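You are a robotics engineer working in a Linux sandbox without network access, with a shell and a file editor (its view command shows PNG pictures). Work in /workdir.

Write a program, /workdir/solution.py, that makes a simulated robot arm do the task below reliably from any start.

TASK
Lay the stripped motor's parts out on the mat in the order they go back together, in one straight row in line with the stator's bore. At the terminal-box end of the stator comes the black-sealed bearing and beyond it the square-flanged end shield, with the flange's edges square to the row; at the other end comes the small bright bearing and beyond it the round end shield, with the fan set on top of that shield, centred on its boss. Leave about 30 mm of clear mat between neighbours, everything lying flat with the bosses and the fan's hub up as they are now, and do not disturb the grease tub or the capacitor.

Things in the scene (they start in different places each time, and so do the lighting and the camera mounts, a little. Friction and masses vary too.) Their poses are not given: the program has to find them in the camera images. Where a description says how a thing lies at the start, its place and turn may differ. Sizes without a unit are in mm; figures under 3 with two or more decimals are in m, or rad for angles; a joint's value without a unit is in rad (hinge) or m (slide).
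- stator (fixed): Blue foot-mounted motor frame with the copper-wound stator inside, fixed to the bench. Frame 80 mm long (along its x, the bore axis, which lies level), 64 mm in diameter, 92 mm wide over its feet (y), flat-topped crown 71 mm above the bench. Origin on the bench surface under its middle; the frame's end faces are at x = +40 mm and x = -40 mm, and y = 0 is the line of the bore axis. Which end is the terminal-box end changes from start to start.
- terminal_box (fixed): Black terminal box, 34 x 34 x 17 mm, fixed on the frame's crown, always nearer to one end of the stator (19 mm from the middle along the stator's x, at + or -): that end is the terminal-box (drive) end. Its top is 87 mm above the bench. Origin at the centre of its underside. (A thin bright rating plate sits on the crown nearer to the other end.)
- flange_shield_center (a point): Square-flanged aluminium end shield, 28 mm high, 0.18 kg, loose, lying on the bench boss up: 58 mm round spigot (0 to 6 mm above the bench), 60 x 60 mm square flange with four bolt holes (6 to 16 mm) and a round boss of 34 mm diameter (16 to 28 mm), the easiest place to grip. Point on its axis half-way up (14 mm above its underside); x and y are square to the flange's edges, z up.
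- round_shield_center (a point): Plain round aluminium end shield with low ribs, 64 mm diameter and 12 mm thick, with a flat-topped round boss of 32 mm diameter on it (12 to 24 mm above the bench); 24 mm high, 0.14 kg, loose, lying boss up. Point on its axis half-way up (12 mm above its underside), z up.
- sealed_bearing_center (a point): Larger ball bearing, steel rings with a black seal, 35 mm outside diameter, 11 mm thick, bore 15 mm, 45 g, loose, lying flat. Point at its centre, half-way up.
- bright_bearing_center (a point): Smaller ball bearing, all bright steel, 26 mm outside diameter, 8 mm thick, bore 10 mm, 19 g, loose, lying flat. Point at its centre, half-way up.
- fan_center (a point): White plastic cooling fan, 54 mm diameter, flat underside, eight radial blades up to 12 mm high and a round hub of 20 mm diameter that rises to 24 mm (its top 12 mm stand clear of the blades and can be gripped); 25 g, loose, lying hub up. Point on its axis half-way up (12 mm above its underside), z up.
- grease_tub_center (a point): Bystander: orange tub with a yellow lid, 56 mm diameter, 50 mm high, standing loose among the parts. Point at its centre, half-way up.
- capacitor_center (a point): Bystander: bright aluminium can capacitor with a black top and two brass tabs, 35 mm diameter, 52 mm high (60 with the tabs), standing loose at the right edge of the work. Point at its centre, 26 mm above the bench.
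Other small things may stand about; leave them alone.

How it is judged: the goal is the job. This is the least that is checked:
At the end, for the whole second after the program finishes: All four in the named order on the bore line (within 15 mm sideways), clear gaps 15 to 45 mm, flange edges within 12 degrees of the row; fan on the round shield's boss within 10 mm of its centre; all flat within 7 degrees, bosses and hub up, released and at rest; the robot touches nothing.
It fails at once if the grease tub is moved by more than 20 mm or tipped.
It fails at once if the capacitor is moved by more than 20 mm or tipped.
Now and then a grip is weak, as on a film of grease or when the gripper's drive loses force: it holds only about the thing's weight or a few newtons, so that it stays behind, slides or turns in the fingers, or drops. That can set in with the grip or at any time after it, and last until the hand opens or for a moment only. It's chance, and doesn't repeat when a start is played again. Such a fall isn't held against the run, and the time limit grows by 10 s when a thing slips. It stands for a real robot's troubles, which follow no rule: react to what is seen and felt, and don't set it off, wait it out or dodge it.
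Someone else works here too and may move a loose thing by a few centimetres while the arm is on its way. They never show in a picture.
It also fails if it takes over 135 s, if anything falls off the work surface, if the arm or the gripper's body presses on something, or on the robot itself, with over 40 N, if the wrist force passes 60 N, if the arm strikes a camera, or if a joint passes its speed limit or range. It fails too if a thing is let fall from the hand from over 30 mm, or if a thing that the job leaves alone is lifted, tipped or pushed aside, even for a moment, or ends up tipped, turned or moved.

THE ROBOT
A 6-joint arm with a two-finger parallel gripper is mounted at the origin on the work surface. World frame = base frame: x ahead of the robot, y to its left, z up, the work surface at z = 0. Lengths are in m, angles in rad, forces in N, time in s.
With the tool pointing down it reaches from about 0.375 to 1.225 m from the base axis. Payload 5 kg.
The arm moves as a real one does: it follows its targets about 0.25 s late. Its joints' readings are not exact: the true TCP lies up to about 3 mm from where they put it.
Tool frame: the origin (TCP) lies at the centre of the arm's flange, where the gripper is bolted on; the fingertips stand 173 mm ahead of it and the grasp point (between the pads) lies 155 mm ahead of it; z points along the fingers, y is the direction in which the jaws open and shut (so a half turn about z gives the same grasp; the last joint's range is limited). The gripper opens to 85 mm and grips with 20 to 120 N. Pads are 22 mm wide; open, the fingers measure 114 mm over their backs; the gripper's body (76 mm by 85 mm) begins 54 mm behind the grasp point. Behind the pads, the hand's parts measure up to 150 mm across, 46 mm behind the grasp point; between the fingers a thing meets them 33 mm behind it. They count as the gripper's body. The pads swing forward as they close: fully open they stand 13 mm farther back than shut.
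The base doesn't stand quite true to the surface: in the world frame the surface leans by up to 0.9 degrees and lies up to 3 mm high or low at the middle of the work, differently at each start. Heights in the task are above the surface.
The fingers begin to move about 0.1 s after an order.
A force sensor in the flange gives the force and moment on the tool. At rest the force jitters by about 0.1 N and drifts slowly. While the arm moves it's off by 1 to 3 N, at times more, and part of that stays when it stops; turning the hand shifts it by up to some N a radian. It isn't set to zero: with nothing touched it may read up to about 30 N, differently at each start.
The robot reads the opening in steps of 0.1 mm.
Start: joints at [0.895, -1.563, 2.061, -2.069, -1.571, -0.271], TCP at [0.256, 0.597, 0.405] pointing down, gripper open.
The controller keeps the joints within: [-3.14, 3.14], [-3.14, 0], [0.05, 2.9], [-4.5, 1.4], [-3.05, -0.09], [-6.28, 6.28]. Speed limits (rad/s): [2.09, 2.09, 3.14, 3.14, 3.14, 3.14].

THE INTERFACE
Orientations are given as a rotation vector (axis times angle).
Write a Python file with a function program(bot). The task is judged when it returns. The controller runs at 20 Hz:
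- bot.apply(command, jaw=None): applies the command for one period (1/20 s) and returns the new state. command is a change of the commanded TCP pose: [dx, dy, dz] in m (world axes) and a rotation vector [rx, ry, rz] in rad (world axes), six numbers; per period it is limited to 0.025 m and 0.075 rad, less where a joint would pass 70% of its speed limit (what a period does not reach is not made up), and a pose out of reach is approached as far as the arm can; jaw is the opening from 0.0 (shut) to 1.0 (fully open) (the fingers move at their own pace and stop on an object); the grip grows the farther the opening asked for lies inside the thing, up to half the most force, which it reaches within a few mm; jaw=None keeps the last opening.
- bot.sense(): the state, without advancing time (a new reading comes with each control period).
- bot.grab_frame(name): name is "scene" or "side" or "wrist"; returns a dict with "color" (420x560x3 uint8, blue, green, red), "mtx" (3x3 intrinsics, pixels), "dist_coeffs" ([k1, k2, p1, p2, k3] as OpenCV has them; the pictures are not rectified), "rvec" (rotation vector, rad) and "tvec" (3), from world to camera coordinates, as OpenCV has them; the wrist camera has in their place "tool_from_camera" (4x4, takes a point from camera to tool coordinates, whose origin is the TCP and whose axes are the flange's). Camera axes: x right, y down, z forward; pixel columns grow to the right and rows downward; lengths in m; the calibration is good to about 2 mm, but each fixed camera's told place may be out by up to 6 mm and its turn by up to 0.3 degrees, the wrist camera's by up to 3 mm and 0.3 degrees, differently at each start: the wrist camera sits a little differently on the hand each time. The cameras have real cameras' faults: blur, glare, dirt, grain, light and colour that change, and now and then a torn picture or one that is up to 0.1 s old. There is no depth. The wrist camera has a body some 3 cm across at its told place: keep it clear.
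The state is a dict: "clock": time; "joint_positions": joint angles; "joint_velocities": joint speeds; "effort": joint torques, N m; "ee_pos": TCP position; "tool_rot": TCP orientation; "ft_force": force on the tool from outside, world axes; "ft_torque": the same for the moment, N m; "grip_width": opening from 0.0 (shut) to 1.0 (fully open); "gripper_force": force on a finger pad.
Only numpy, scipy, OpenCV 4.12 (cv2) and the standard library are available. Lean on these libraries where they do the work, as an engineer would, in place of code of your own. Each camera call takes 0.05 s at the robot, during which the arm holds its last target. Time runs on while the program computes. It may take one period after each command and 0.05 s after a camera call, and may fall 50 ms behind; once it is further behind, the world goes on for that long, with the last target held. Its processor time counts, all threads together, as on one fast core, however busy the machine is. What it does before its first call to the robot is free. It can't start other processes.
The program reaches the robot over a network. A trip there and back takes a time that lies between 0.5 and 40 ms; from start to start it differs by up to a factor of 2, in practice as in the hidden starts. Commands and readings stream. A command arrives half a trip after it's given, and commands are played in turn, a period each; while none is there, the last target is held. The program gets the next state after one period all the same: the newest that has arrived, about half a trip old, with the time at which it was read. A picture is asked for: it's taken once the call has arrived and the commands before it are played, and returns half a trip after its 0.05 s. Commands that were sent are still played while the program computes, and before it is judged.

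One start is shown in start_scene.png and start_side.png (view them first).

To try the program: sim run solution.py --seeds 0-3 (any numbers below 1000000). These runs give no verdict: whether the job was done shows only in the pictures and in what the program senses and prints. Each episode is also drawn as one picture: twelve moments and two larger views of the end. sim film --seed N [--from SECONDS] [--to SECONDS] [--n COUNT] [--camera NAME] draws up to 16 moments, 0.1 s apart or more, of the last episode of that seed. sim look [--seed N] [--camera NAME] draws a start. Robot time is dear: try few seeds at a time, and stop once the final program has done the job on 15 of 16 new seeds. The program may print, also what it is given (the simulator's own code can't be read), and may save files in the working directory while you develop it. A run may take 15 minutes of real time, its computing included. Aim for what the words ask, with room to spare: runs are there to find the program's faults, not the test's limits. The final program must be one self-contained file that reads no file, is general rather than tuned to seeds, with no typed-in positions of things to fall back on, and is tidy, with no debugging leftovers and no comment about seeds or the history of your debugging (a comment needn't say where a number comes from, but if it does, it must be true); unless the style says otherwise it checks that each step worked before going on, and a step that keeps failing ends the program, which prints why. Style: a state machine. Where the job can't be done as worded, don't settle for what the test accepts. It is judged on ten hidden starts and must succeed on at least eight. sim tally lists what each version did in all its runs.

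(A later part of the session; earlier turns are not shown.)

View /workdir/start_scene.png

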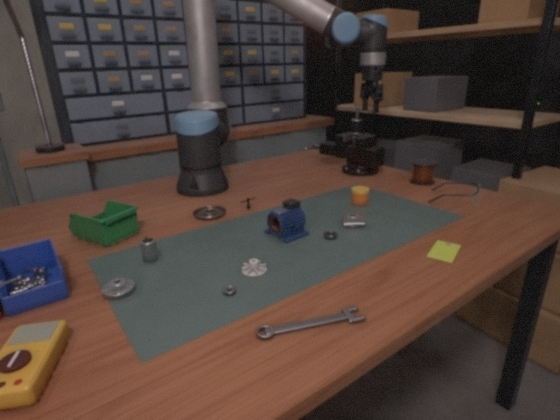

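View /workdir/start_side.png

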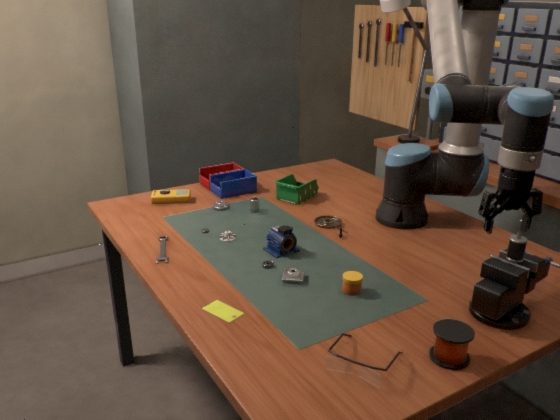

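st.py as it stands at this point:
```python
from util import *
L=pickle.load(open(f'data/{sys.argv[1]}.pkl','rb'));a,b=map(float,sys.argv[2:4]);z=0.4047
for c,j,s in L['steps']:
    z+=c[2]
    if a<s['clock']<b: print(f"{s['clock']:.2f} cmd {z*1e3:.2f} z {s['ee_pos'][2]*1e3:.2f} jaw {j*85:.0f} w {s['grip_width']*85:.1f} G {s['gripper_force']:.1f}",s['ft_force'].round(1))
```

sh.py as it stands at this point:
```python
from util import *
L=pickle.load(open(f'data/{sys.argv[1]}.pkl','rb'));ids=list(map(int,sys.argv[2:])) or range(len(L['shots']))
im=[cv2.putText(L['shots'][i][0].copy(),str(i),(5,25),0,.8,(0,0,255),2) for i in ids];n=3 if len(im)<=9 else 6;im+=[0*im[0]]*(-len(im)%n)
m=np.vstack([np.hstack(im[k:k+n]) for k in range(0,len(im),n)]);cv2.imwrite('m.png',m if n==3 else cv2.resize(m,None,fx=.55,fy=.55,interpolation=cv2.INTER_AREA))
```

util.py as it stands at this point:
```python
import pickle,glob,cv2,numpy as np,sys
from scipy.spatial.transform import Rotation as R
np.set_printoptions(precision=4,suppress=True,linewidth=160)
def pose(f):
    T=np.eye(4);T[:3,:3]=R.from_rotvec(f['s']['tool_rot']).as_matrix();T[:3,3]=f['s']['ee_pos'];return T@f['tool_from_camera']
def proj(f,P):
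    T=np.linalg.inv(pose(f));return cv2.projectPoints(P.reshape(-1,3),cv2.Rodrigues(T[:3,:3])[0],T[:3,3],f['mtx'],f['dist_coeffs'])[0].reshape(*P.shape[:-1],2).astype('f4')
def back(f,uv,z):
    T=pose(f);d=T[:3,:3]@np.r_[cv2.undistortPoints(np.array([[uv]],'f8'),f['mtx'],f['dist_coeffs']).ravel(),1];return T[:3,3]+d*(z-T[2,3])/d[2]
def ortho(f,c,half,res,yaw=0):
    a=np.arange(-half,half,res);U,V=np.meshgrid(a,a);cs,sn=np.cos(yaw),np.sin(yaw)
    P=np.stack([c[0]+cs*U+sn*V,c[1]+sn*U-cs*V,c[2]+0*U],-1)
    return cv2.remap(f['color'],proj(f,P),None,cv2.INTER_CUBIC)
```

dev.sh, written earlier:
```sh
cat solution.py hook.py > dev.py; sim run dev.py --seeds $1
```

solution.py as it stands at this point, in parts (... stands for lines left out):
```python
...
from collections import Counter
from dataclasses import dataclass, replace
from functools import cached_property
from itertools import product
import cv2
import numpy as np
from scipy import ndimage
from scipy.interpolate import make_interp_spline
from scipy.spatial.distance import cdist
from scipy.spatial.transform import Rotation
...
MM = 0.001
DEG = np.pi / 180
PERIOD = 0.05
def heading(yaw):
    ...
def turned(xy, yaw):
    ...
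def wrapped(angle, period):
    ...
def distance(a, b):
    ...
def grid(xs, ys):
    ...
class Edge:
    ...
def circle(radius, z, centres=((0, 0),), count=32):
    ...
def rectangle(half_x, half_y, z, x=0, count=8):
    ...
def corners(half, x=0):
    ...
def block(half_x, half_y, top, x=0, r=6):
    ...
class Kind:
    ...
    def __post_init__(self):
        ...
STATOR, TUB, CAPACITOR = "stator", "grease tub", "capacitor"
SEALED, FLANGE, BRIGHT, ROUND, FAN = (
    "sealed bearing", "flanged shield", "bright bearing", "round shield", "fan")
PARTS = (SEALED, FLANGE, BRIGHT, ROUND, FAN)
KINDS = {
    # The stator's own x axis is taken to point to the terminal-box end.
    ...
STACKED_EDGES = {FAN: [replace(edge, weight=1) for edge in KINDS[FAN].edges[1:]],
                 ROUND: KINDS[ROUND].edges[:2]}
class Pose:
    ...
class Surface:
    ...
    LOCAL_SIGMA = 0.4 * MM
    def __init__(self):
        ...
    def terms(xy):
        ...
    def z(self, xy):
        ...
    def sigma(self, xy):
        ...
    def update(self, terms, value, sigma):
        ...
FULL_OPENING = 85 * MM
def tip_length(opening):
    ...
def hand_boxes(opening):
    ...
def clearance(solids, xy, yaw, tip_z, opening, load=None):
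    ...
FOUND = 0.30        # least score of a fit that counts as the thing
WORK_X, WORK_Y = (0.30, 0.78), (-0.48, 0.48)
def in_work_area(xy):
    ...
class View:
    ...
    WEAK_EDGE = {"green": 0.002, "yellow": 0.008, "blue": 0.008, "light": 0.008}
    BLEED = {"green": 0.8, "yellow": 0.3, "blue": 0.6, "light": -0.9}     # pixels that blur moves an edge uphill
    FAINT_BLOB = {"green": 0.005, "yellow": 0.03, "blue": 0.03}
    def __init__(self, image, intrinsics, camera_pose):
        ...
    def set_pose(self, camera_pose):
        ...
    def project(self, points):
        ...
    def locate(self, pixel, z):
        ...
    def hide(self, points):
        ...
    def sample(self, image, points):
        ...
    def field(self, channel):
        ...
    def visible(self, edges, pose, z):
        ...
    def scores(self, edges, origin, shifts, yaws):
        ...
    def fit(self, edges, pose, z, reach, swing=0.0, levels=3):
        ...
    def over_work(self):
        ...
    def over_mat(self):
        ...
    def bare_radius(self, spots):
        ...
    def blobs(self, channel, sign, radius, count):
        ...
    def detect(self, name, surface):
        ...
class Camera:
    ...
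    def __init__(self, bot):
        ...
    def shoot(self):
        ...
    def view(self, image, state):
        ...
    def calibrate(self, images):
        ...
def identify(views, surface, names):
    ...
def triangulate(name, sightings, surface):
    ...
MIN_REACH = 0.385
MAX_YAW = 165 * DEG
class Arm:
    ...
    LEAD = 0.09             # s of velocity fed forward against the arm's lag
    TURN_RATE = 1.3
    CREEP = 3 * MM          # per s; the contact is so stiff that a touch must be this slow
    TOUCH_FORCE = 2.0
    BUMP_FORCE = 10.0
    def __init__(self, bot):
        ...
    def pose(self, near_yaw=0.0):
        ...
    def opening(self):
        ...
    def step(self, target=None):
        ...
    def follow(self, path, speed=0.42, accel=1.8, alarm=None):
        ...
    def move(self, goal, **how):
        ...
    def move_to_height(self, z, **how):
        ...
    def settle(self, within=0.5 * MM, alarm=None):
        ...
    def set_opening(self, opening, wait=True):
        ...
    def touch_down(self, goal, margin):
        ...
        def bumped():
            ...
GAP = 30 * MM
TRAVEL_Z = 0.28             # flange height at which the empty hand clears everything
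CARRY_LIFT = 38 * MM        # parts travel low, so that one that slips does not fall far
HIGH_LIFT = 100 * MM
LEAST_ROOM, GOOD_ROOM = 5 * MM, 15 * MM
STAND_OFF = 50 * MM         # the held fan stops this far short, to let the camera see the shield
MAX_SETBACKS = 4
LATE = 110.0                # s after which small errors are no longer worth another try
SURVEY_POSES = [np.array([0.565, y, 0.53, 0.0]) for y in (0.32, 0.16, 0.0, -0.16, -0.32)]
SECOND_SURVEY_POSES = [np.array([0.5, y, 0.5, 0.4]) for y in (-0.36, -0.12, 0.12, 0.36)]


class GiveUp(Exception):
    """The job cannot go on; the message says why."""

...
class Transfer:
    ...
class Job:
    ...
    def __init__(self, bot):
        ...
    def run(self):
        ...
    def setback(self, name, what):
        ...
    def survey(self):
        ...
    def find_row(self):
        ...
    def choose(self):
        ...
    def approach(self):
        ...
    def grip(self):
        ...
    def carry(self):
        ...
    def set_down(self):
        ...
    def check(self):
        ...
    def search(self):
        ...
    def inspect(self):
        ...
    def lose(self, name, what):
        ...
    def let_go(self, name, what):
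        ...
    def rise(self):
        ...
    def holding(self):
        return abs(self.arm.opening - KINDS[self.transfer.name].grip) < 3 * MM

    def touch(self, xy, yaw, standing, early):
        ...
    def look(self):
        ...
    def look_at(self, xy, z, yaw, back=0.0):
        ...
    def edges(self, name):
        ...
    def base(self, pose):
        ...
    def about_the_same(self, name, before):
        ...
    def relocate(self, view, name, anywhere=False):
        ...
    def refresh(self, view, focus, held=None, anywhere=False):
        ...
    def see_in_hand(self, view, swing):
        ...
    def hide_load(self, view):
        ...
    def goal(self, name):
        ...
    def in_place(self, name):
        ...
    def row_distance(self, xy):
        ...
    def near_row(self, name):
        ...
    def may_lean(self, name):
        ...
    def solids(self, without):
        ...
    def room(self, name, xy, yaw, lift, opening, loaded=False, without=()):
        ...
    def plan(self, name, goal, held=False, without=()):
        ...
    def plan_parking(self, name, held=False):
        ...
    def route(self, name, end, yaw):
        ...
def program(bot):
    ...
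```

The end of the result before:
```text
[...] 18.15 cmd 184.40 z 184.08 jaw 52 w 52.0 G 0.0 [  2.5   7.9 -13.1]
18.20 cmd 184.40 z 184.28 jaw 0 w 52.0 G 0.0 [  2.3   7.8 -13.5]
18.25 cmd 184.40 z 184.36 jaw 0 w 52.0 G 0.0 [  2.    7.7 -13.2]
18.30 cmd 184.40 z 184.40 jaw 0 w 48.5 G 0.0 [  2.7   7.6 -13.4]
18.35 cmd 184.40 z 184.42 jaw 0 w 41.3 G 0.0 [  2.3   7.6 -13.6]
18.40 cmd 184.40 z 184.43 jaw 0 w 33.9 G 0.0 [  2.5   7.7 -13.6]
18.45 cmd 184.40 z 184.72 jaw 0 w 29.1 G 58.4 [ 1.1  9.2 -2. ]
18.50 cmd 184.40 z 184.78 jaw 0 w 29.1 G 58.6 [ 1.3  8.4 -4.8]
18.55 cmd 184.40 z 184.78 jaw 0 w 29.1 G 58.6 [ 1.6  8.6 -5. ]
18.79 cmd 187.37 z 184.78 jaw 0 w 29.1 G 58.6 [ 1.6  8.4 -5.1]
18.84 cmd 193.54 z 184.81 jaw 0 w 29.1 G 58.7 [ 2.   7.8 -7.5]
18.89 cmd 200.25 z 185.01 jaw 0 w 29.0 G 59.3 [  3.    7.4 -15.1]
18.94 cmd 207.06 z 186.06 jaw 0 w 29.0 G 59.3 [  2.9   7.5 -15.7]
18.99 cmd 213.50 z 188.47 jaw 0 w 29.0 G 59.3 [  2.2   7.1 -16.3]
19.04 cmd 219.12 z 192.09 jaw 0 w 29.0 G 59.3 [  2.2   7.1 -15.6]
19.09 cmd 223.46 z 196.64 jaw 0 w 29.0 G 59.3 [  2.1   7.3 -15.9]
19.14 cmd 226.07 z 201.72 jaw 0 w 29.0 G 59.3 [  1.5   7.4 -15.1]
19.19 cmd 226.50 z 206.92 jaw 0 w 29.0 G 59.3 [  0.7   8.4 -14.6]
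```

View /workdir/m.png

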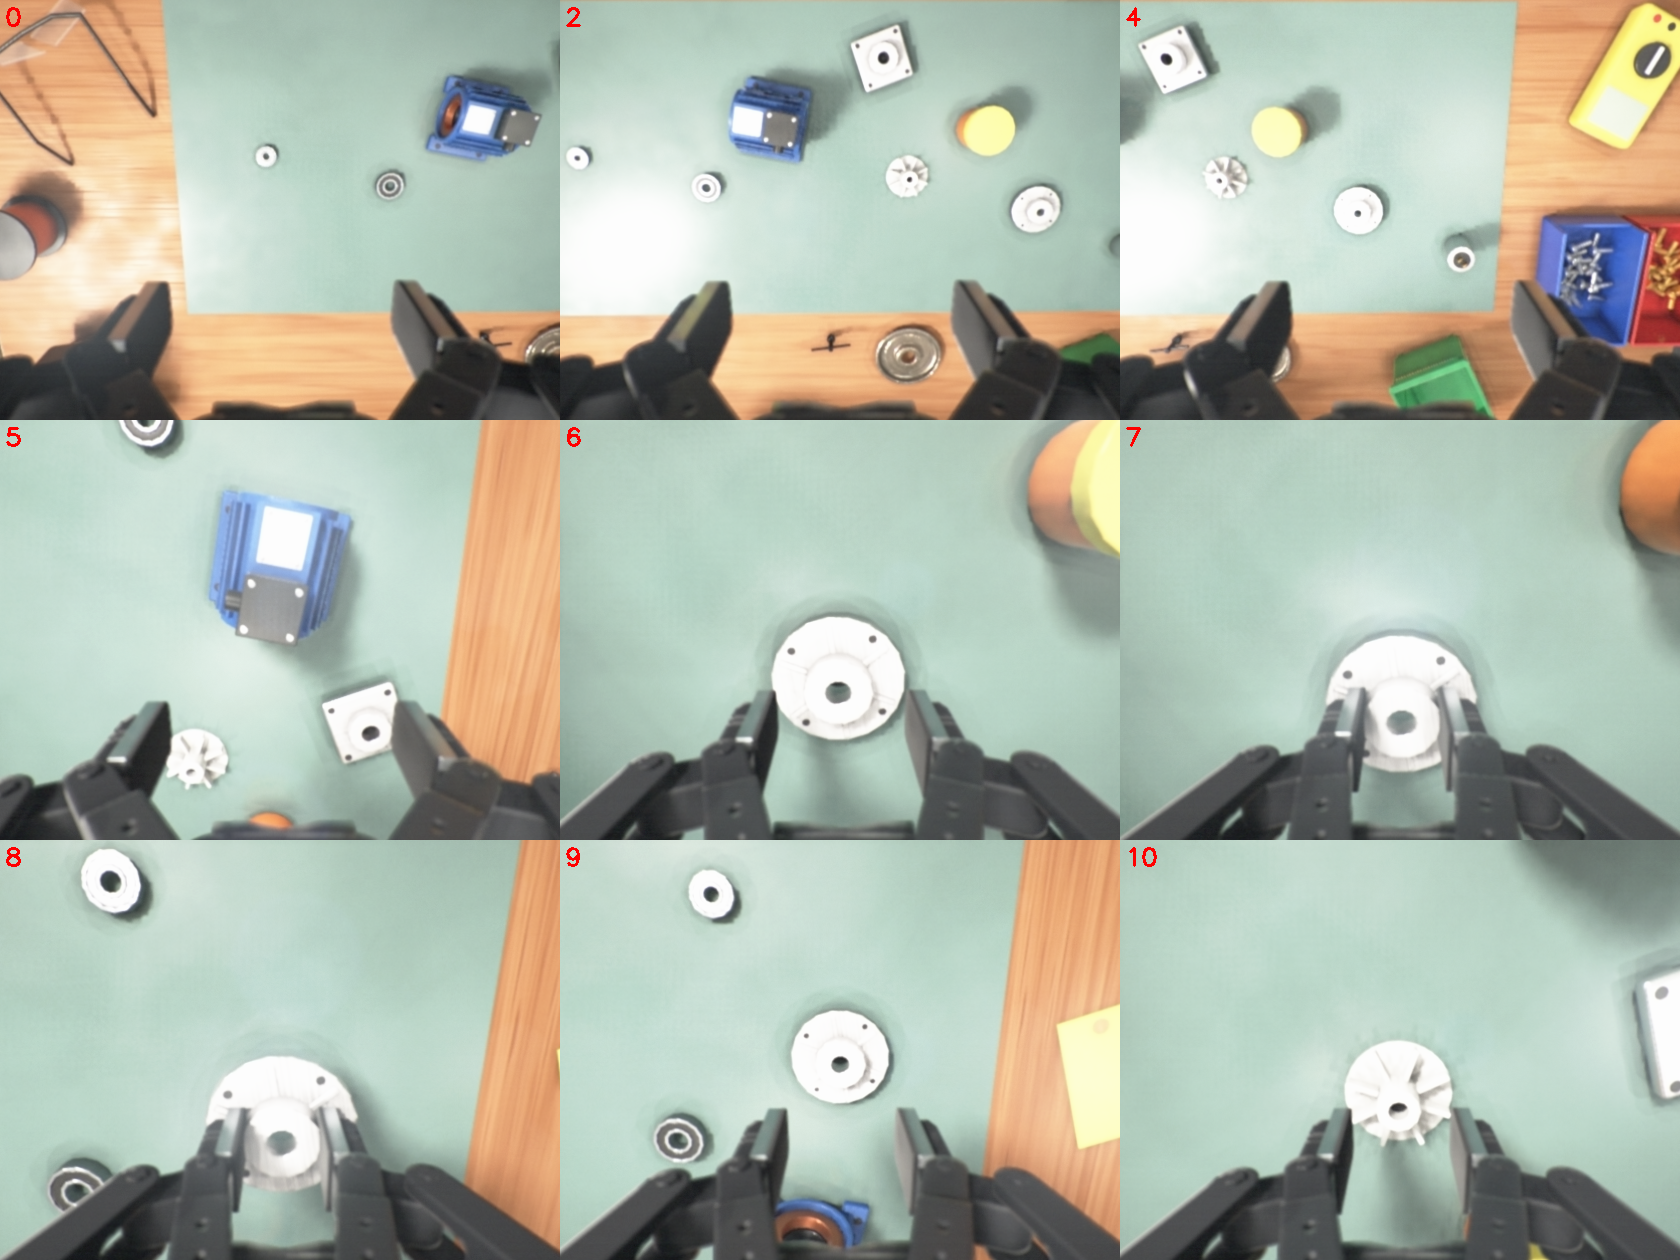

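```bash
cd /workdir; python3 - <<'E'
s=open('solution.py').read()
s=s.replace('''        return abs(self.arm.opening - KINDS[self.transfer.name].grip) < 3 * MM''','''        """Whether the opening fits the part; a firm squeeze reads some 3 mm less than its size."""
        return -7 * MM < self.arm.opening - KINDS[self.transfer.name].grip < 3 * MM''')
s=s.replace("np.array([0.565, y","np.array([0.575, y")
open('solution.py','w').write(s)
E
rm data/r*; sh dev.sh 0-3; grep -E 'TOUCH|INHAND|route|approach|False' data/r*.txt | cut -c6-
```

```text
seed 0: ran (60.54 s, 1.79 s of it while the program computed)
  peaks (forces smoothed over 0.04 s; joint_speed as a share of its limit): {'wrist_N': 10.42, 'joint_speed': 0.41}
  printed:
    43.4 s: fan: not seen where it was put
    Stopped: there is no room to move the sealed bearing, bright bearing.
    final {'sealed': [-161.4, -99.4], 'flanged': [-0.2, -0.0], 'bright': [-157.7, -92.9], 'round': [0.6, -0.2], 'fan': [1.7, 2.1]} flange -0.1
    log data/r24862864
seed 1: ran (52.68 s, 2.83 s of it while the program computed)
  peaks (forces smoothed over 0.04 s; joint_speed as a share of its limit): {'wrist_N': 11.98, 'joint_speed': 0.37}
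  printed:
    Stopped: there is no room to move the sealed bearing, bright bearing.
    final {'sealed': [27.2, 105.3], 'flanged': [0.3, -0.6], 'bright': [616.0, -139.9], 'round': [0.3, -0.1], 'fan': [0.8, -0.2]} flange 0.3
    log data/r24860944
seed 2: ran (77.59 s, 2.45 s of it while the program computed)
  peaks (forces smoothed over 0.04 s; joint_speed as a share of its limit): {'wrist_N': 12.61, 'joint_speed': 0.47}; upsets: ['sealed_bearing was moved 19 mm at 12.9 s']
  printed:
    57.7 s: sealed bearing: it or a neighbour is not where it was
    65.1 s: sealed bearing: slipped from the hand
    Stopped: there is no room to move the bright bearing.
    final {'sealed': [0.5, 0.6], 'flanged': [0.3, 0.2], 'bright': [-231.6, 20.8], 'round': [0.1, 0.9], 'fan': [0.7, 0.1]} flange 0.6
    log data/r24894620
seed 3: ran (66.99 s, 2.58 s of it while the program computed)
  peaks (forces smoothed over 0.04 s; joint_speed as a share of its limit): {'wrist_N': 13.32, 'joint_speed': 0.4}; upsets: ['sealed_bearing was moved 25 mm at 27.1 s']
  printed:
    51.0 s: sealed bearing: it or a neighbour is not where it was
    Stopped: there is no room to move the bright bearing.
    final {'sealed': [1.1, -0.5], 'flanged': [0.2, -0.1], 'bright': [58.8, 144.5], 'round': [0.9, -0.3], 'fan': [0.9, -0.0]} flange -0.3
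    log data/r24872019
seed 0 drawn, picture: /workdir/pics/film_11_0.png
seed 1 drawn, picture: /workdir/pics/film_11_1.png
seed 2 drawn, picture: /workdir/pics/film_11_2.png
seed 3 drawn, picture: /workdir/pics/film_11_3.png
4 run
r24860944.txt:13.2 == approach round shield  90 90 52.0
r24860944.txt:19.4    TOUCH round shield [645.6, 299.2] err -0.5 sig 2.6 early 0.0
r24860944.txt:20.3    INHAND round shield [0.2, -0.4] -90.0 0.48 w 29.0 F 58.9
r24860944.txt:20.3    route len 160.5 direct 160.5 lift 34.2
r24860944.txt:22.4    INHAND round shield [-0.1, 0.1] -90.0 0.47 w 29.0 F 59.3
r24860944.txt:23.6    TOUCH round shield [491.7, 253.8] err 5.7 sig 1.2 early 1.5
r24860944.txt:25.1 == approach fan  90 90 40.0
r24860944.txt:30.9    TOUCH fan [578.0, -128.1] err -0.5 sig 1.8 early 0.0
r24860944.txt:31.9    INHAND fan [0.0, 0.1] -90.0 0.4 w 16.8 F 58.5
r24860944.txt:31.9    route len 471.8 direct 342.1 lift 35.4
r24860944.txt:35.4    INHAND fan [0.5, -0.0] -90.0 0.34 w 16.8 F 58.6
r24860944.txt:37.9    TOUCH fan [491.6, 253.0] err 1.5 sig 1.2 early 0.0
r24860944.txt:39.2 == approach flanged shield  90 73 54.0
r24860944.txt:43.2    TOUCH flanged shield [467.7, 381.7] err 0.2 sig 0.8 early 0.0
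r24860944.txt:44.2    INHAND flanged shield [0.5, -0.5] -61.1 0.47 w 31.1 F 58.7
r24860944.txt:44.2    route len 561.4 direct 453.1 lift 36.5
r24860944.txt:48.1    INHAND flanged shield [0.4, -0.7] -61.9 0.54 w 31.1 F 59.5
r24860944.txt:49.8    TOUCH flanged shield [550.6, -63.9] err 0.7 sig 0.6 early 0.0
r24862864.txt:12.1 == approach round shield  90 90 52.0
r24862864.txt:18.0    TOUCH round shield [491.9, -261.9] err 0.6 sig 2.5 early 0.0
r24862864.txt:19.0    INHAND round shield [0.2, -0.0] -90.0 0.56 w 29.1 F 58.6
r24862864.txt:19.1    route len 600.3 direct 523.1 lift 36.9
r24862864.txt:23.2    INHAND round shield [0.5, -0.0] -90.0 0.49 w 29.0 F 59.3
r24862864.txt:26.8    TOUCH round shield [640.5, 239.2] err 0.5 sig 2.5 early 0.0
r24862864.txt:28.3 == approach fan  90 90 40.0
r24862864.txt:32.6    TOUCH fan [537.1, -86.7] err -0.1 sig 0.6 early 0.0
r24862864.txt:33.6    INHAND fan [0.4, 0.3] -90.0 0.37 w 16.8 F 58.4
r24862864.txt:33.6    route len 369.0 direct 294.3 lift 38.3
r24862864.txt:36.5    INHAND fan [0.0, 0.0] -90.0 0.0 w 16.8 F 58.6
r24862864.txt:42.3    TOUCH fan [640.5, 238.7] err -0.3 sig 0.7 early 10.0
r24862864.txt:43.6       see fan False [0.0, 0.0] 0.0 0.0
r24862864.txt:44.8       see fan False [0.0, 0.0] 0.0 0.0
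r24862864.txt:47.2 == approach flanged shield  0 -31 54.0
r24862864.txt:52.2    TOUCH flanged shield [684.8, -50.4] err -0.5 sig 1.2 early 0.0
r24862864.txt:53.2    INHAND flanged shield [0.0, 0.2] 19.2 0.56 w 31.2 F 58.8
r24862864.txt:53.2    route len 110.1 direct 110.1 lift 38.5
r24862864.txt:55.4    INHAND flanged shield [-0.6, -0.2] 19.8 0.45 w 31.1 F 59.5
r24862864.txt:57.7    TOUCH flanged shield [578.5, -77.4] err 0.6 sig 0.5 early 2.0
r24872019.txt:12.5 == approach round shield  90 90 52.0
r24872019.txt:17.5    TOUCH round shield [525.0, -242.1] err 1.4 sig 2.4 early 0.0
r24872019.txt:18.5    INHAND round shield [0.7, -0.4] -90.0 0.52 w 29.1 F 58.7
r24872019.txt:18.6    route len 394.2 direct 320.8 lift 33.3
r24872019.txt:21.7    INHAND round shield [1.0, -0.4] -90.0 0.44 w 29.0 F 59.3
r24872019.txt:24.5    TOUCH round shield [546.0, 77.0] err 0.0 sig 1.5 early 0.0
r24872019.txt:26.0 == approach fan  82 82 40.0
r24872019.txt:30.1    TOUCH fan [581.3, 135.9] err -1.0 sig 0.8 early 0.0
r24872019.txt:31.1    INHAND fan [-0.0, -0.5] -82.5 0.44 w 16.8 F 58.5
r24872019.txt:31.1    route len 176.6 direct 115.9 lift 35.8
r24872019.txt:33.2    INHAND fan [0.4, -0.1] -82.5 0.35 w 16.8 F 58.6
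r24872019.txt:36.1    TOUCH fan [546.0, 76.7] err -0.1 sig 0.6 early 1.7
r24872019.txt:37.6 == approach flanged shield  82 90 54.0
r24872019.txt:41.8    TOUCH flanged shield [619.7, -183.0] err 0.2 sig 0.8 early 0.0
r24872019.txt:42.8    INHAND flanged shield [0.4, -0.2] -87.4 0.49 w 31.2 F 58.8
r24872019.txt:42.8    route len 88.8 direct 88.8 lift 34.7
r24872019.txt:44.6    INHAND flanged shield [0.2, 0.2] -87.8 0.49 w 31.1 F 59.5
r24872019.txt:46.4    TOUCH flanged shield [556.2, -245.1] err 0.4 sig 0.6 early 0.0
r24872019.txt:47.9 == approach sealed bearing  90 90 55.0
r24872019.txt:51.2 == approach sealed bearing  90 90 55.0
r24872019.txt:56.1    TOUCH sealed bearing [407.1, 400.9] err -0.6 sig 1.2 early 0.0
r24872019.txt:57.1    INHAND sealed bearing [0.1, -0.4] -90.0 0.64 w 32.0 F 58.7
r24872019.txt:57.3    route len 586.9 direct 586.9 lift 96.6
r24872019.txt:62.4    INHAND sealed bearing [0.3, -0.2] -90.0 0.56 w 32.0 F 59.5
r24872019.txt:64.1    TOUCH sealed bearing [553.6, -167.8] err 0.4 sig 0.5 early 0.0
r24894620.txt:12.4 == approach flanged shield  90 75 54.0
r24894620.txt:19.2    TOUCH flanged shield [602.9, -326.6] err -2.1 sig 2.6 early 0.0
r24894620.txt:20.2    INHAND flanged shield [-0.8, -0.1] -84.6 0.47 w 31.2 F 58.8
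r24894620.txt:20.2    route len 220.9 direct 220.9 lift 32.4
r24894620.txt:22.4    INHAND flanged shield [-0.5, 0.3] -84.8 0.5 w 31.1 F 59.5
r24894620.txt:24.6    TOUCH flanged shield [433.6, -184.9] err 1.4 sig 1.3 early 0.0
r24894620.txt:26.0 == approach round shield  75 75 52.0
r24894620.txt:32.6    TOUCH round shield [413.5, 351.3] err -0.2 sig 2.2 early 0.0
r24894620.txt:33.5    INHAND round shield [-0.0, -0.2] -75.0 0.47 w 29.1 F 58.6
r24894620.txt:33.5    route len 229.8 direct 229.8 lift 39.3
r24894620.txt:35.8    INHAND round shield [-0.2, 0.6] -75.0 0.38 w 29.0 F 59.3
r24894620.txt:38.4    TOUCH round shield [486.9, 133.3] err 0.6 sig 0.6 early 2.5
r24894620.txt:39.8 == approach fan  75 75 40.0
r24894620.txt:45.5    TOUCH fan [414.0, -434.8] err -0.9 sig 1.0 early 0.0
r24894620.txt:46.5    INHAND fan [-0.4, -0.0] -75.0 0.36 w 16.8 F 58.5
r24894620.txt:46.6    route len 522.6 direct 522.6 lift 93.0
r24894620.txt:51.3    INHAND fan [0.3, -0.0] -75.0 0.35 w 16.8 F 58.6
r24894620.txt:54.3    TOUCH fan [487.0, 132.8] err 0.1 sig 0.6 early 2.0
r24894620.txt:55.7 == approach sealed bearing  82 82 55.0
r24894620.txt:58.0 == approach sealed bearing  82 82 55.0
r24894620.txt:62.1    TOUCH sealed bearing [648.6, -139.4] err -0.2 sig 0.8 early 0.0
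r24894620.txt:63.1    INHAND sealed bearing [0.1, -0.1] -82.5 0.59 w 32.1 F 58.9
r24894620.txt:63.1    route len 204.9 direct 204.9 lift 34.5
r24894620.txt:66.2 == approach sealed bearing  82 82 55.0
r24894620.txt:69.9    TOUCH sealed bearing [650.9, -137.3] err -0.0 sig 0.6 early 0.0
r24894620.txt:70.9    INHAND sealed bearing [0.3, -0.0] -82.5 0.59 w 32.1 F 58.9
r24894620.txt:70.9    route len 207.0 direct 207.0 lift 34.5
r24894620.txt:73.1    INHAND sealed bearing [0.3, 0.4] -82.5 0.57 w 32.0 F 59.5
r24894620.txt:74.7    TOUCH sealed bearing [446.3, -109.2] err 0.8 sig 0.5 early 0.0
```

```bash
cd /workdir; python3 st.py r24860944 22.8 23.9;echo; python3 st.py r24894620 62.4 64.2; grep -B3 -A25 '^36.5.*INH' data/r24862864.txt; python3 sh.py r24862864 11 12 13 14 15; cp m.png m0.png;  grep shot data/r24860944.txt | tr '\n' ' '; python3 sh.py r24860944 6 7 8 9 10 11 12 13 16
```

View /workdir/m0.png

View /workdir/m.png

```text
22.83 cmd 185.50 z 205.84 jaw 0 w 29.0 G 59.3 [ 2.5 -6.3 -4.1]
22.88 cmd 185.15 z 201.45 jaw 0 w 29.0 G 59.3 [ 2.4 -5.6 -4.3]
22.93 cmd 187.01 z 197.33 jaw 0 w 29.0 G 59.3 [ 2.7 -5.6 -4.1]
22.98 cmd 188.63 z 193.85 jaw 0 w 29.0 G 59.3 [ 2.1 -6.6 -4.5]
23.03 cmd 188.63 z 191.40 jaw 0 w 29.0 G 59.3 [ 1.5 -5.7 -5.1]
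23.08 cmd 188.63 z 189.97 jaw 0 w 29.0 G 59.3 [ 1.9 -5.1 -4.8]
23.13 cmd 188.63 z 189.28 jaw 0 w 29.0 G 59.3 [ 1.7 -6.1 -4.6]
23.18 cmd 188.48 z 188.95 jaw 0 w 29.0 G 59.3 [ 1.8 -6.  -4.4]
23.23 cmd 188.33 z 188.78 jaw 0 w 29.0 G 59.3 [ 2.2 -6.1 -4.1]
23.28 cmd 188.18 z 188.68 jaw 0 w 29.0 G 59.3 [ 1.9 -5.7 -4.1]
23.33 cmd 188.03 z 188.59 jaw 0 w 29.0 G 59.3 [ 1.9 -6.  -3.9]
23.38 cmd 187.88 z 188.49 jaw 0 w 30.2 G 31.9 [ 2.1 -6.1 -3.8]
23.43 cmd 187.73 z 188.38 jaw 0 w 31.1 G 11.7 [ 2.  -6.  -3.7]
23.48 cmd 187.58 z 188.31 jaw 0 w 28.6 G 59.0 [-5.9 -8.4 25.5]
23.53 cmd 191.27 z 188.53 jaw 0 w 28.4 G 58.5 [-0.2 -6.6  8.4]
23.58 cmd 188.57 z 188.51 jaw 0 w 28.4 G 58.6 [-0.4 -6.1  8.8]
23.63 cmd 188.57 z 188.70 jaw 44 w 28.4 G 59.1 [ 2.5 -6.1 -1.9]
23.68 cmd 188.57 z 188.83 jaw 44 w 28.4 G 59.2 [ 2.2 -5.9 -4. ]
23.73 cmd 188.57 z 188.79 jaw 44 w 31.8 G 0.5 [ 1.9 -6.2 -4.1]
23.78 cmd 188.57 z 188.77 jaw 44 w 39.0 G 0.0 [ 2.2 -6.  -3.1]
23.83 cmd 188.57 z 188.75 jaw 44 w 43.8 G 0.0 [ 2.3 -6.5 -3. ]
23.88 cmd 188.57 z 188.71 jaw 44 w 44.0 G 0.0 [ 2.2 -6.1 -3.2]

62.44 cmd 169.65 z 168.96 jaw 55 w 55.0 G 0.0 [  0.2  -2.9 -11.1]
62.49 cmd 169.65 z 169.35 jaw 55 w 55.0 G 0.0 [  0.5  -2.9 -11.1]
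62.54 cmd 169.65 z 169.54 jaw 0 w 55.0 G 0.0 [  0.3  -2.8 -11.2]
62.59 cmd 169.65 z 169.62 jaw 0 w 55.0 G 0.0 [  0.3  -2.9 -11.1]
62.64 cmd 169.65 z 169.65 jaw 0 w 50.3 G 0.0 [  0.2  -3.  -11.4]
62.69 cmd 169.65 z 169.67 jaw 0 w 43.0 G 0.0 [  0.1  -3.1 -11.2]
62.74 cmd 169.65 z 169.68 jaw 0 w 35.6 G 0.0 [  0.3  -3.  -11.2]
62.79 cmd 169.65 z 170.05 jaw 0 w 32.1 G 58.8 [-1.2 -2.2 -3.9]
62.84 cmd 169.65 z 170.06 jaw 0 w 32.1 G 58.9 [-0.4 -2.7 -5.3]
62.89 cmd 169.65 z 170.06 jaw 0 w 32.1 G 58.9 [-0.4 -2.8 -5.4]
63.12 cmd 172.63 z 170.06 jaw 0 w 32.1 G 58.9 [-0.2 -2.5 -5.2]
63.17 cmd 178.82 z 170.10 jaw 0 w 32.0 G 59.2 [ 0.8 -3.3 -8.5]
63.22 cmd 185.55 z 170.36 jaw 0 w 32.0 G 59.5 [ -0.2  -3.2 -12.5]
63.27 cmd 192.37 z 171.65 jaw 0 w 32.0 G 59.5 [ -1.2  -2.6 -12.5]
63.32 cmd 198.83 z 174.29 jaw 0 w 32.0 G 59.5 [  0.3  -2.8 -13.8]
63.37 cmd 204.46 z 178.12 jaw 0 w 32.0 G 59.5 [  0.1  -3.  -13. ]
63.42 cmd 208.82 z 182.80 jaw 0 w 34.2 G 11.1 [  0.2  -3.8 -11.6]
63.47 cmd 211.44 z 187.97 jaw 0 w 34.5 G 4.0 [  0.2  -3.2 -10.9]
63.52 cmd 211.87 z 193.19 jaw 0 w 34.5 G 1.6 [  1.3  -3.1 -11.1]
63.57 cmd 209.64 z 198.03 jaw 0 w 30.0 G 0.0 [  0.7  -2.5 -10.8]
63.62 cmd 207.72 z 202.04 jaw 0 w 22.1 G 0.0 [  0.3  -2.8 -11.2]
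63.67 cmd 207.72 z 204.81 jaw 0 w 14.1 G 0.0 [ -0.1  -3.2 -10.6]
63.72 cmd 207.72 z 206.33 jaw 0 w 6.0 G 0.0 [ -0.2  -3.  -11.1]
63.77 cmd 207.72 z 207.04 jaw 0 w 0.4 G 0.0 [ -0.   -2.7 -11.4]
63.82 cmd 207.72 z 207.38 jaw 0 w 0.0 G 0.0 [ -0.1  -2.9 -11.6]
63.87 cmd 207.72 z 207.56 jaw 0 w 0.0 G 0.0 [ -0.1  -2.6 -11.2]
63.92 cmd 207.72 z 207.65 jaw 0 w 0.0 G 0.0 [ -0.3  -2.6 -11.6]
63.97 cmd 207.72 z 207.70 jaw 47 w 0.0 G 0.0 [ -0.2  -2.5 -11.3]
64.02 cmd 207.72 z 207.72 jaw 47 w 0.0 G 0.0 [ -0.1  -2.8 -11.4]
64.07 cmd 207.72 z 207.74 jaw 47 w 4.8 G 0.0 [ -0.2  -2.8 -11.3]
64.12 cmd 207.72 z 207.75 jaw 47 w 12.1 G 0.0 [ -0.1  -2.8 -11.5]
64.17 cmd 207.72 z 207.75 jaw 47 w 19.5 G 0.0 [ -0.3  -2.7 -11.4]
33.6    route len 369.0 direct 294.3 lift 38.3
36.3 == set_down
36.5    shot 12
36.5    INHAND fan [0.0, 0.0] -90.0 0.0 w 16.8 F 58.6
36.5       see round shield True [0.2, 0.1] 0.0 0.6
36.5       see sealed bearing True [-1.7, 0.9] 0.0 0.64
42.3    TOUCH fan [640.5, 238.7] err -0.3 sig 0.7 early 10.0
42.6 == check
43.6    shot 13
43.6       see fan False [0.0, 0.0] 0.0 0.0
43.6       see sealed bearing True [-1.8, 0.6] 0.0 0.63
43.6       see bright bearing True [-1.0, 1.0] 0.0 0.56
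43.6       see round shield True [-0.4, 0.1] 0.0 0.47
43.6 == search
44.8    shot 14
44.8       see fan False [0.0, 0.0] 0.0 0.0
44.8       see sealed bearing True [-2.1, 0.2] 0.0 0.62
44.8       see bright bearing True [-1.4, 0.5] 0.0 0.53
44.8       see round shield True [-0.9, -0.4] 0.0 0.65
47.1    shot 15
47.2       see fan True [1.7, -2.1] 0.0 0.33
47.2       see sealed bearing True [0.0, -0.2] 0.0 0.61
47.2       see bright bearing True [0.6, -0.4] 0.0 0.41
47.2       see round shield True [1.4, -1.0] 0.0 0.69
47.2 == choose
47.2 == approach flanged shield  0 -31 54.0
49.6    shot 16
49.6       see flanged shield True [1.9, -1.3] 0.7 0.48
49.6 == grip
2.6    shot 0 3.9    shot 1 5.2    shot 2 6.5    shot 3 7.8    shot 4 13.1    shot 5 15.3    shot 6 20.3    shot 7 22.4    shot 8 25.1    shot 9 27.7    shot 10 31.9    shot 11 35.4    shot 12 39.2    shot 13 41.1    shot 14 44.2    shot 15 48.1    shot 16 51.3    shot 17
```

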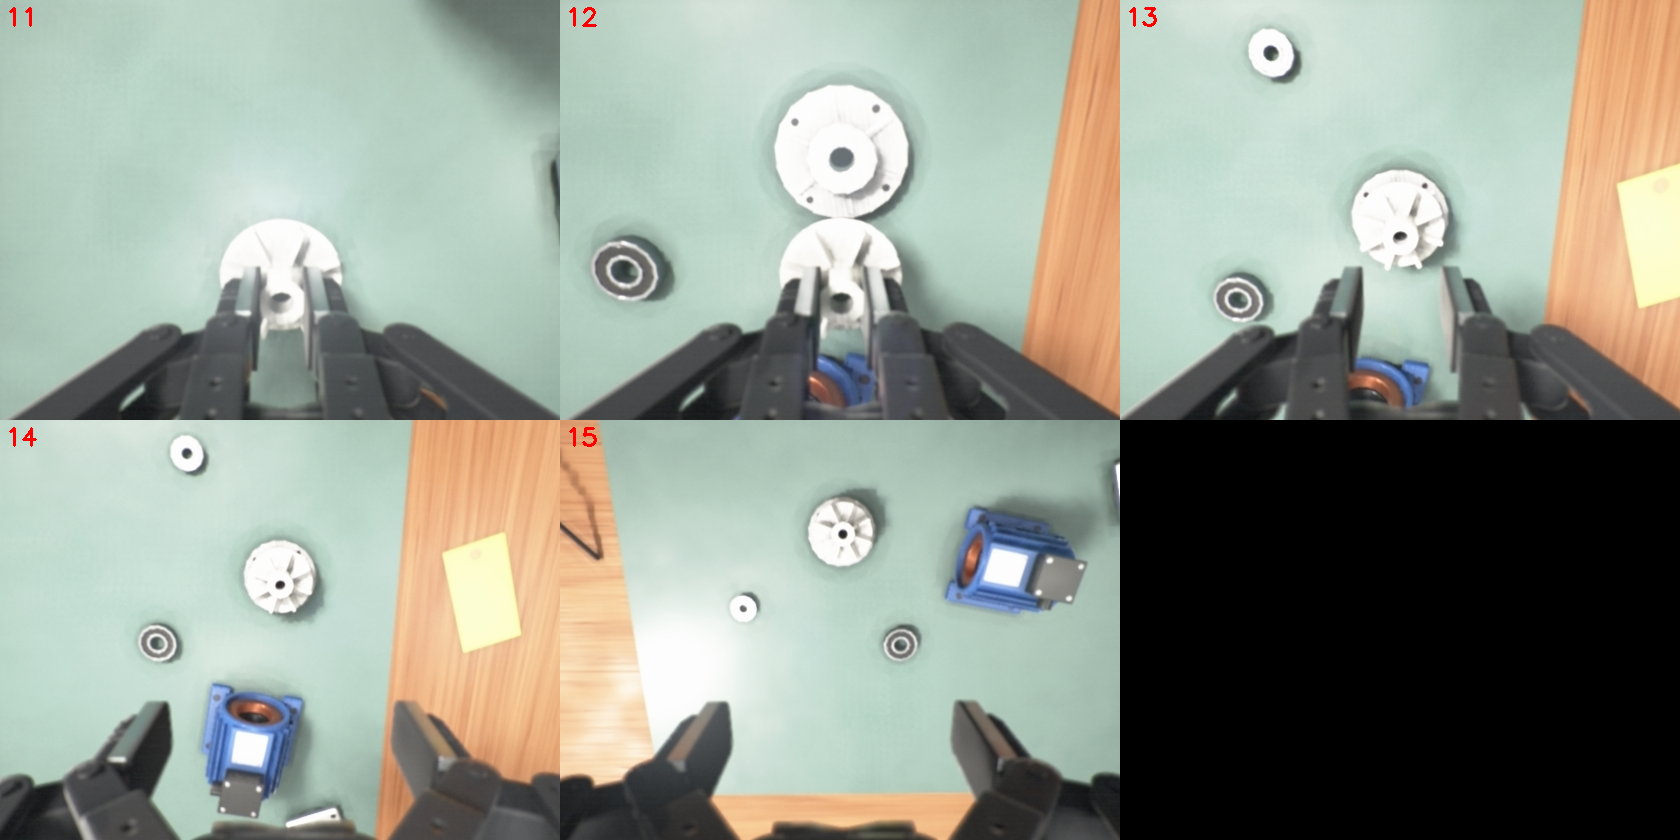

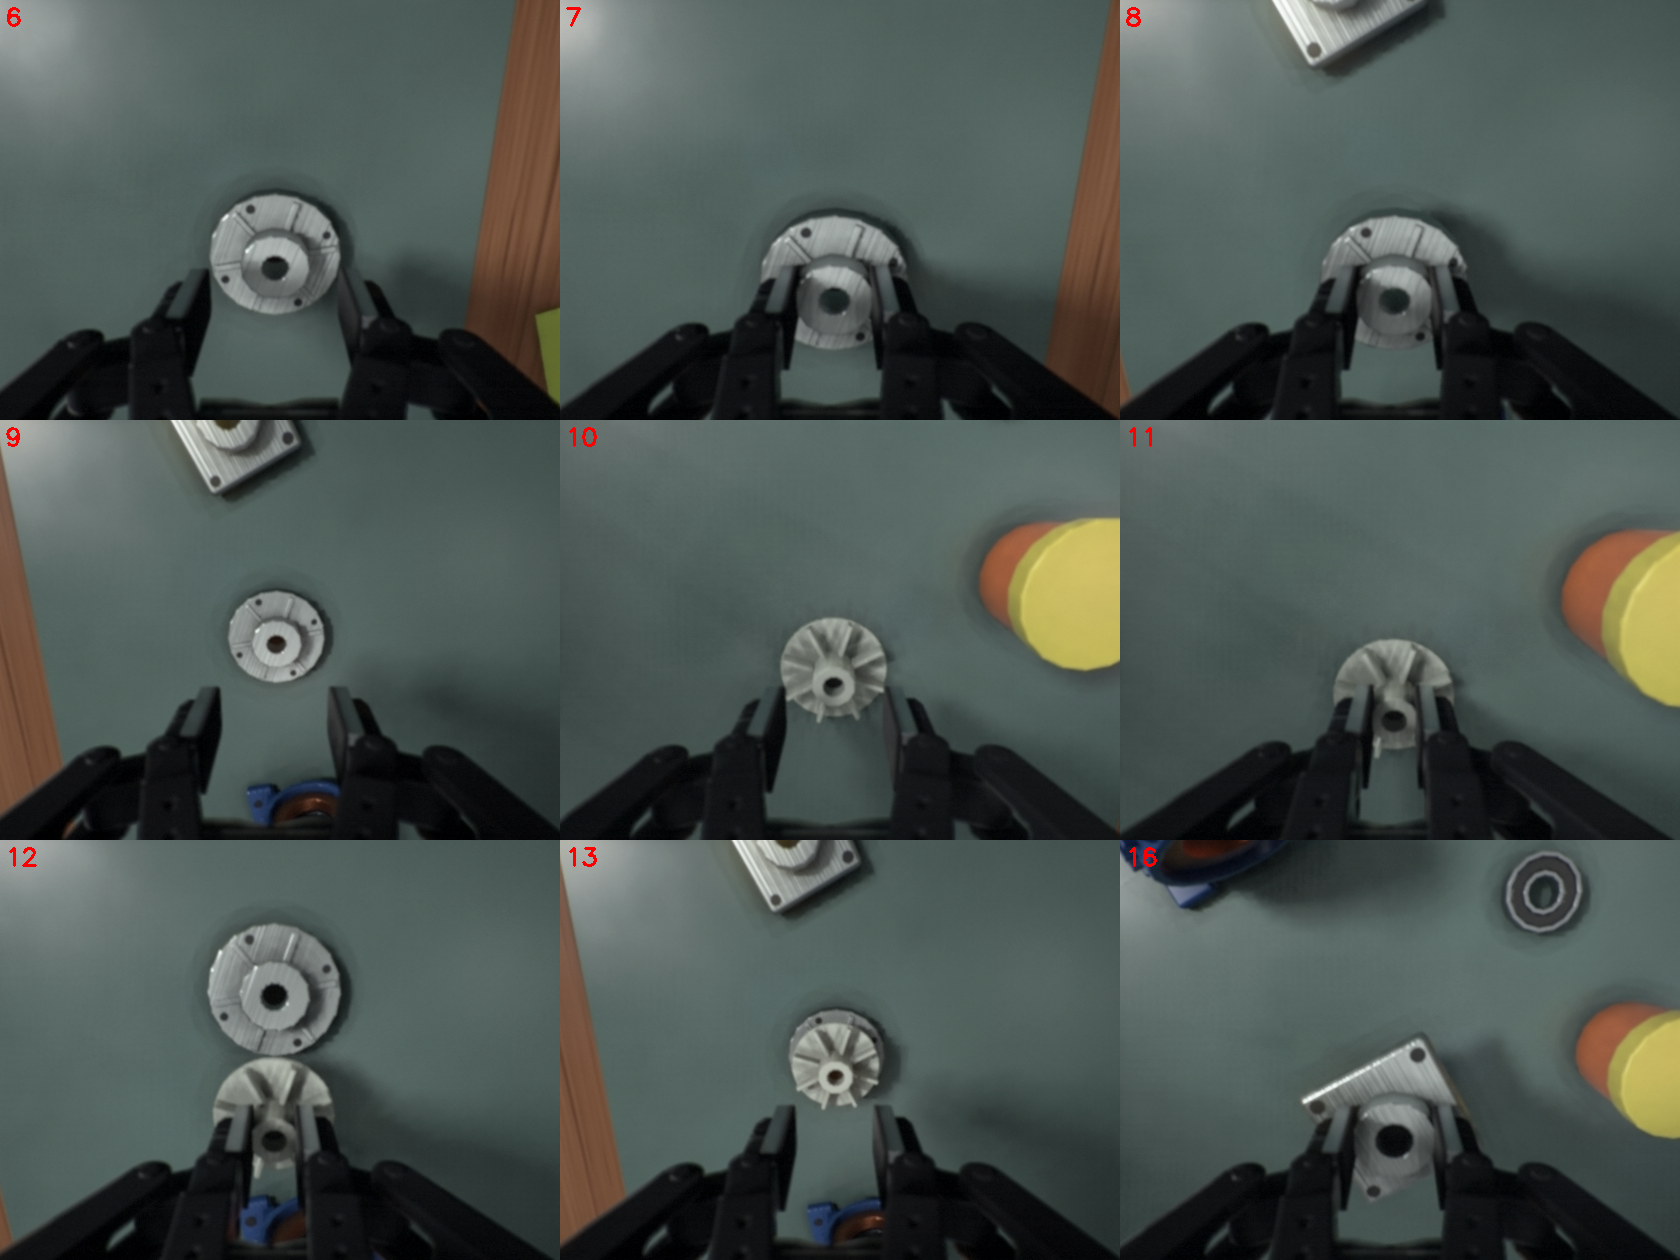

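```bash
cd /workdir; cat > off.py <<'E'
from util import *
import solution as S
from dataclasses import replace
def load(r): return pickle.load(open(f'data/{r}.pkl','rb'))
def view(L,i):
    im,st,mount,plane,poses,hang=L['shots'][i];c=S.Camera.__new__(S.Camera);c.intrinsics=L['K'];c.mount=mount
    su=S.Surface();su.plane=plane
    return c.view(im,st),su,{k:S.Pose(**v) for k,v in poses.items()},hang,st
def edges(v,E,q,z):
    o=[];ds=np.arange(-1.5,1.6,.25)
    for e in E:
        sc=[v.scores([replace(e,points=e.points+np.c_[e.tangents[:,1],-e.tangents[:,0],0*e.tangents[:,0]]*d*1e-3)],(*q.xy,z),np.zeros((1,2)),np.array([q.yaw]))[0,0] for d in ds]
        o.append(f'{sc[6]:5.2f}({ds[np.argmax(sc)]:+.2f}:{max(sc):.2f})')
    return ' '.join(o)
E
cat > t4.py <<'E'
from off import *
for fn in sorted(glob.glob('data/r*.pkl')):
    L=load(fn[5:-4])
    for i in range(6,len(L['shots'])):
        v,su,P,hang,st=view(L,i);w=st['grip_width']*85
        if 15<w<19:
            z=st['ee_pos'][2]-hang;q=v.fit(S.KINDS[S.FAN].edges,S.Pose(st['ee_pos'][:2]),z,.005);print(fn[5:],i,'hand ',round(q.score,2),edges(v,S.KINDS[S.FAN].edges,q,z))
        for n in (S.FAN,):
            q=P[n];z=su.z(q.xy)
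            if not 15<w<19 and not q.lift and v.visible(S.KINDS[n].edges,q,z)>.9:
                q=v.fit(S.KINDS[n].edges,q,z,.005);print(fn[5:],i,'mat  ',round(q.score,2),edges(v,S.KINDS[n].edges,q,z))
        q=P[S.ROUND];z=su.z(q.xy)+.024
        if v.visible(S.KINDS[S.FAN].edges,q,z)>.9:
            q2=v.fit(S.STACKED_EDGES[S.FAN],q,z,.014);print(fn[5:],i,'STACK' if P[S.FAN].lift else 'bare ',round(q2.score,2),edges(v,S.STACKED_EDGES[S.FAN],q2,z),(q2.xy-q.xy).round(4)*1e3)
E
python3 t4.py | sort -s -k3,3
```

```text
r24860944.pkl 13 STACK 0.49  0.37(+0.25:0.42)  0.60(+0.25:0.63)  0.50(-0.25:0.51) [ 0.  -0.8]
r24862864.pkl 13 STACK 0.24  0.19(+0.25:0.21)  0.35(+0.00:0.35)  0.18(+0.00:0.18) [ 0.2 -0.7]
r24862864.pkl 14 STACK 0.27  0.20(+0.50:0.25)  0.41(-0.25:0.42)  0.19(+0.00:0.19) [ 0.  -1.3]
r24862864.pkl 15 STACK 0.33  0.20(+0.50:0.22)  0.55(-0.50:0.74)  0.24(+0.25:0.26) [ 1.7 -2.1]
r24872019.pkl 13 STACK 0.49  0.44(+0.25:0.50)  0.52(+0.25:0.55)  0.50(+0.00:0.50) [ 0.  -0.9]
r24894620.pkl 17 STACK 0.4  0.41(+0.50:0.48)  0.42(+0.50:0.49)  0.37(+0.00:0.37) [ 0.  -0.7]
r24860944.pkl 6 bare  0.2  0.24(+0.00:0.24)  0.34(+0.25:0.34)  0.04(+0.50:0.06) [ 0.2 13.6]
r24860944.pkl 9 bare  0.2  0.24(+0.00:0.24)  0.35(+0.00:0.35)  0.02(+1.50:0.12) [-0.7  7.2]
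r24860944.pkl 12 bare  0.29  0.17(-0.25:0.19)  0.67(+0.00:0.67)  0.04(+0.75:0.05) [0.4 5.1]
r24862864.pkl 6 bare  0.21  0.16(-0.25:0.18)  0.47(+0.00:0.47)  0.00(+1.50:0.00) [-0.7 13.4]
r24862864.pkl 9 bare  0.18  0.15(+0.25:0.15)  0.40(+0.50:0.50)  0.00(+1.50:0.00) [-1.2  7.7]
r24862864.pkl 12 bare  0.22  0.12(+0.25:0.15)  0.55(+0.00:0.55)  0.00(+1.50:0.00) [0.2 4.9]
r24872019.pkl 6 bare  0.22  0.19(-0.25:0.21)  0.44(+0.25:0.48)  0.02(+1.50:0.09) [ 0.6 13. ]
r24872019.pkl 9 bare  0.22  0.25(+0.00:0.25)  0.39(+0.25:0.40)  0.01(+1.50:0.06) [0.7 7.1]
r24872019.pkl 12 bare  0.29  0.21(+0.25:0.21)  0.62(+0.00:0.62)  0.02(-0.50:0.03) [0.8 4.3]
r24894620.pkl 10 bare  0.16  0.14(-0.25:0.15)  0.31(+0.00:0.31)  0.01(+1.50:0.16) [ 1.  14.6]
r24894620.pkl 13 bare  0.18  0.18(-1.00:0.28)  0.34(+0.00:0.34)  0.02(+1.50:0.04) [3.3 8.5]
r24894620.pkl 16 bare  0.22  0.21(-0.25:0.22)  0.45(+0.00:0.45)  0.01(+1.00:0.06) [1.2 5.3]
r24860944.pkl 11 hand  0.4  0.51(+0.00:0.51)  0.53(+0.00:0.53)  0.23(+0.25:0.28)  0.06(+0.25:0.06)
r24860944.pkl 12 hand  0.34  0.42(+0.00:0.42)  0.40(+0.25:0.45)  0.21(+0.25:0.22)  0.10(+0.00:0.10)
r24862864.pkl 11 hand  0.37  0.53(+0.00:0.53)  0.36(+0.25:0.40)  0.16(+0.00:0.16)  0.06(+0.25:0.07)
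r24862864.pkl 12 hand  0.3  0.45(+0.00:0.45)  0.38(+0.25:0.39)  0.02(-1.00:0.26)  0.04(-0.75:0.05)
r24872019.pkl 11 hand  0.44  0.56(+0.00:0.56)  0.57(+0.00:0.57)  0.19(+0.00:0.19)  0.15(-0.25:0.15)
r24872019.pkl 12 hand  0.35  0.46(+0.00:0.46)  0.51(+0.00:0.51)  0.11(-0.50:0.16)  0.10(-0.25:0.11)
r24894620.pkl 15 hand  0.36  0.45(+0.00:0.45)  0.51(+0.00:0.51)  0.16(+0.00:0.16)  0.05(-1.50:0.05)
r24894620.pkl 16 hand  0.35  0.47(+0.00:0.47)  0.51(+0.00:0.51)  0.10(-0.50:0.16)  0.03(-0.75:0.07)
r24872019.pkl 8 mat   0.6  0.63(+0.00:0.63)  0.53(-0.25:0.54)  0.67(+0.25:0.71)  0.39(-0.25:0.48)
r24872019.pkl 9 mat   0.65  0.65(+0.00:0.65)  0.53(+0.00:0.53)  0.78(+0.00:0.78)  0.47(-0.25:0.50)
```

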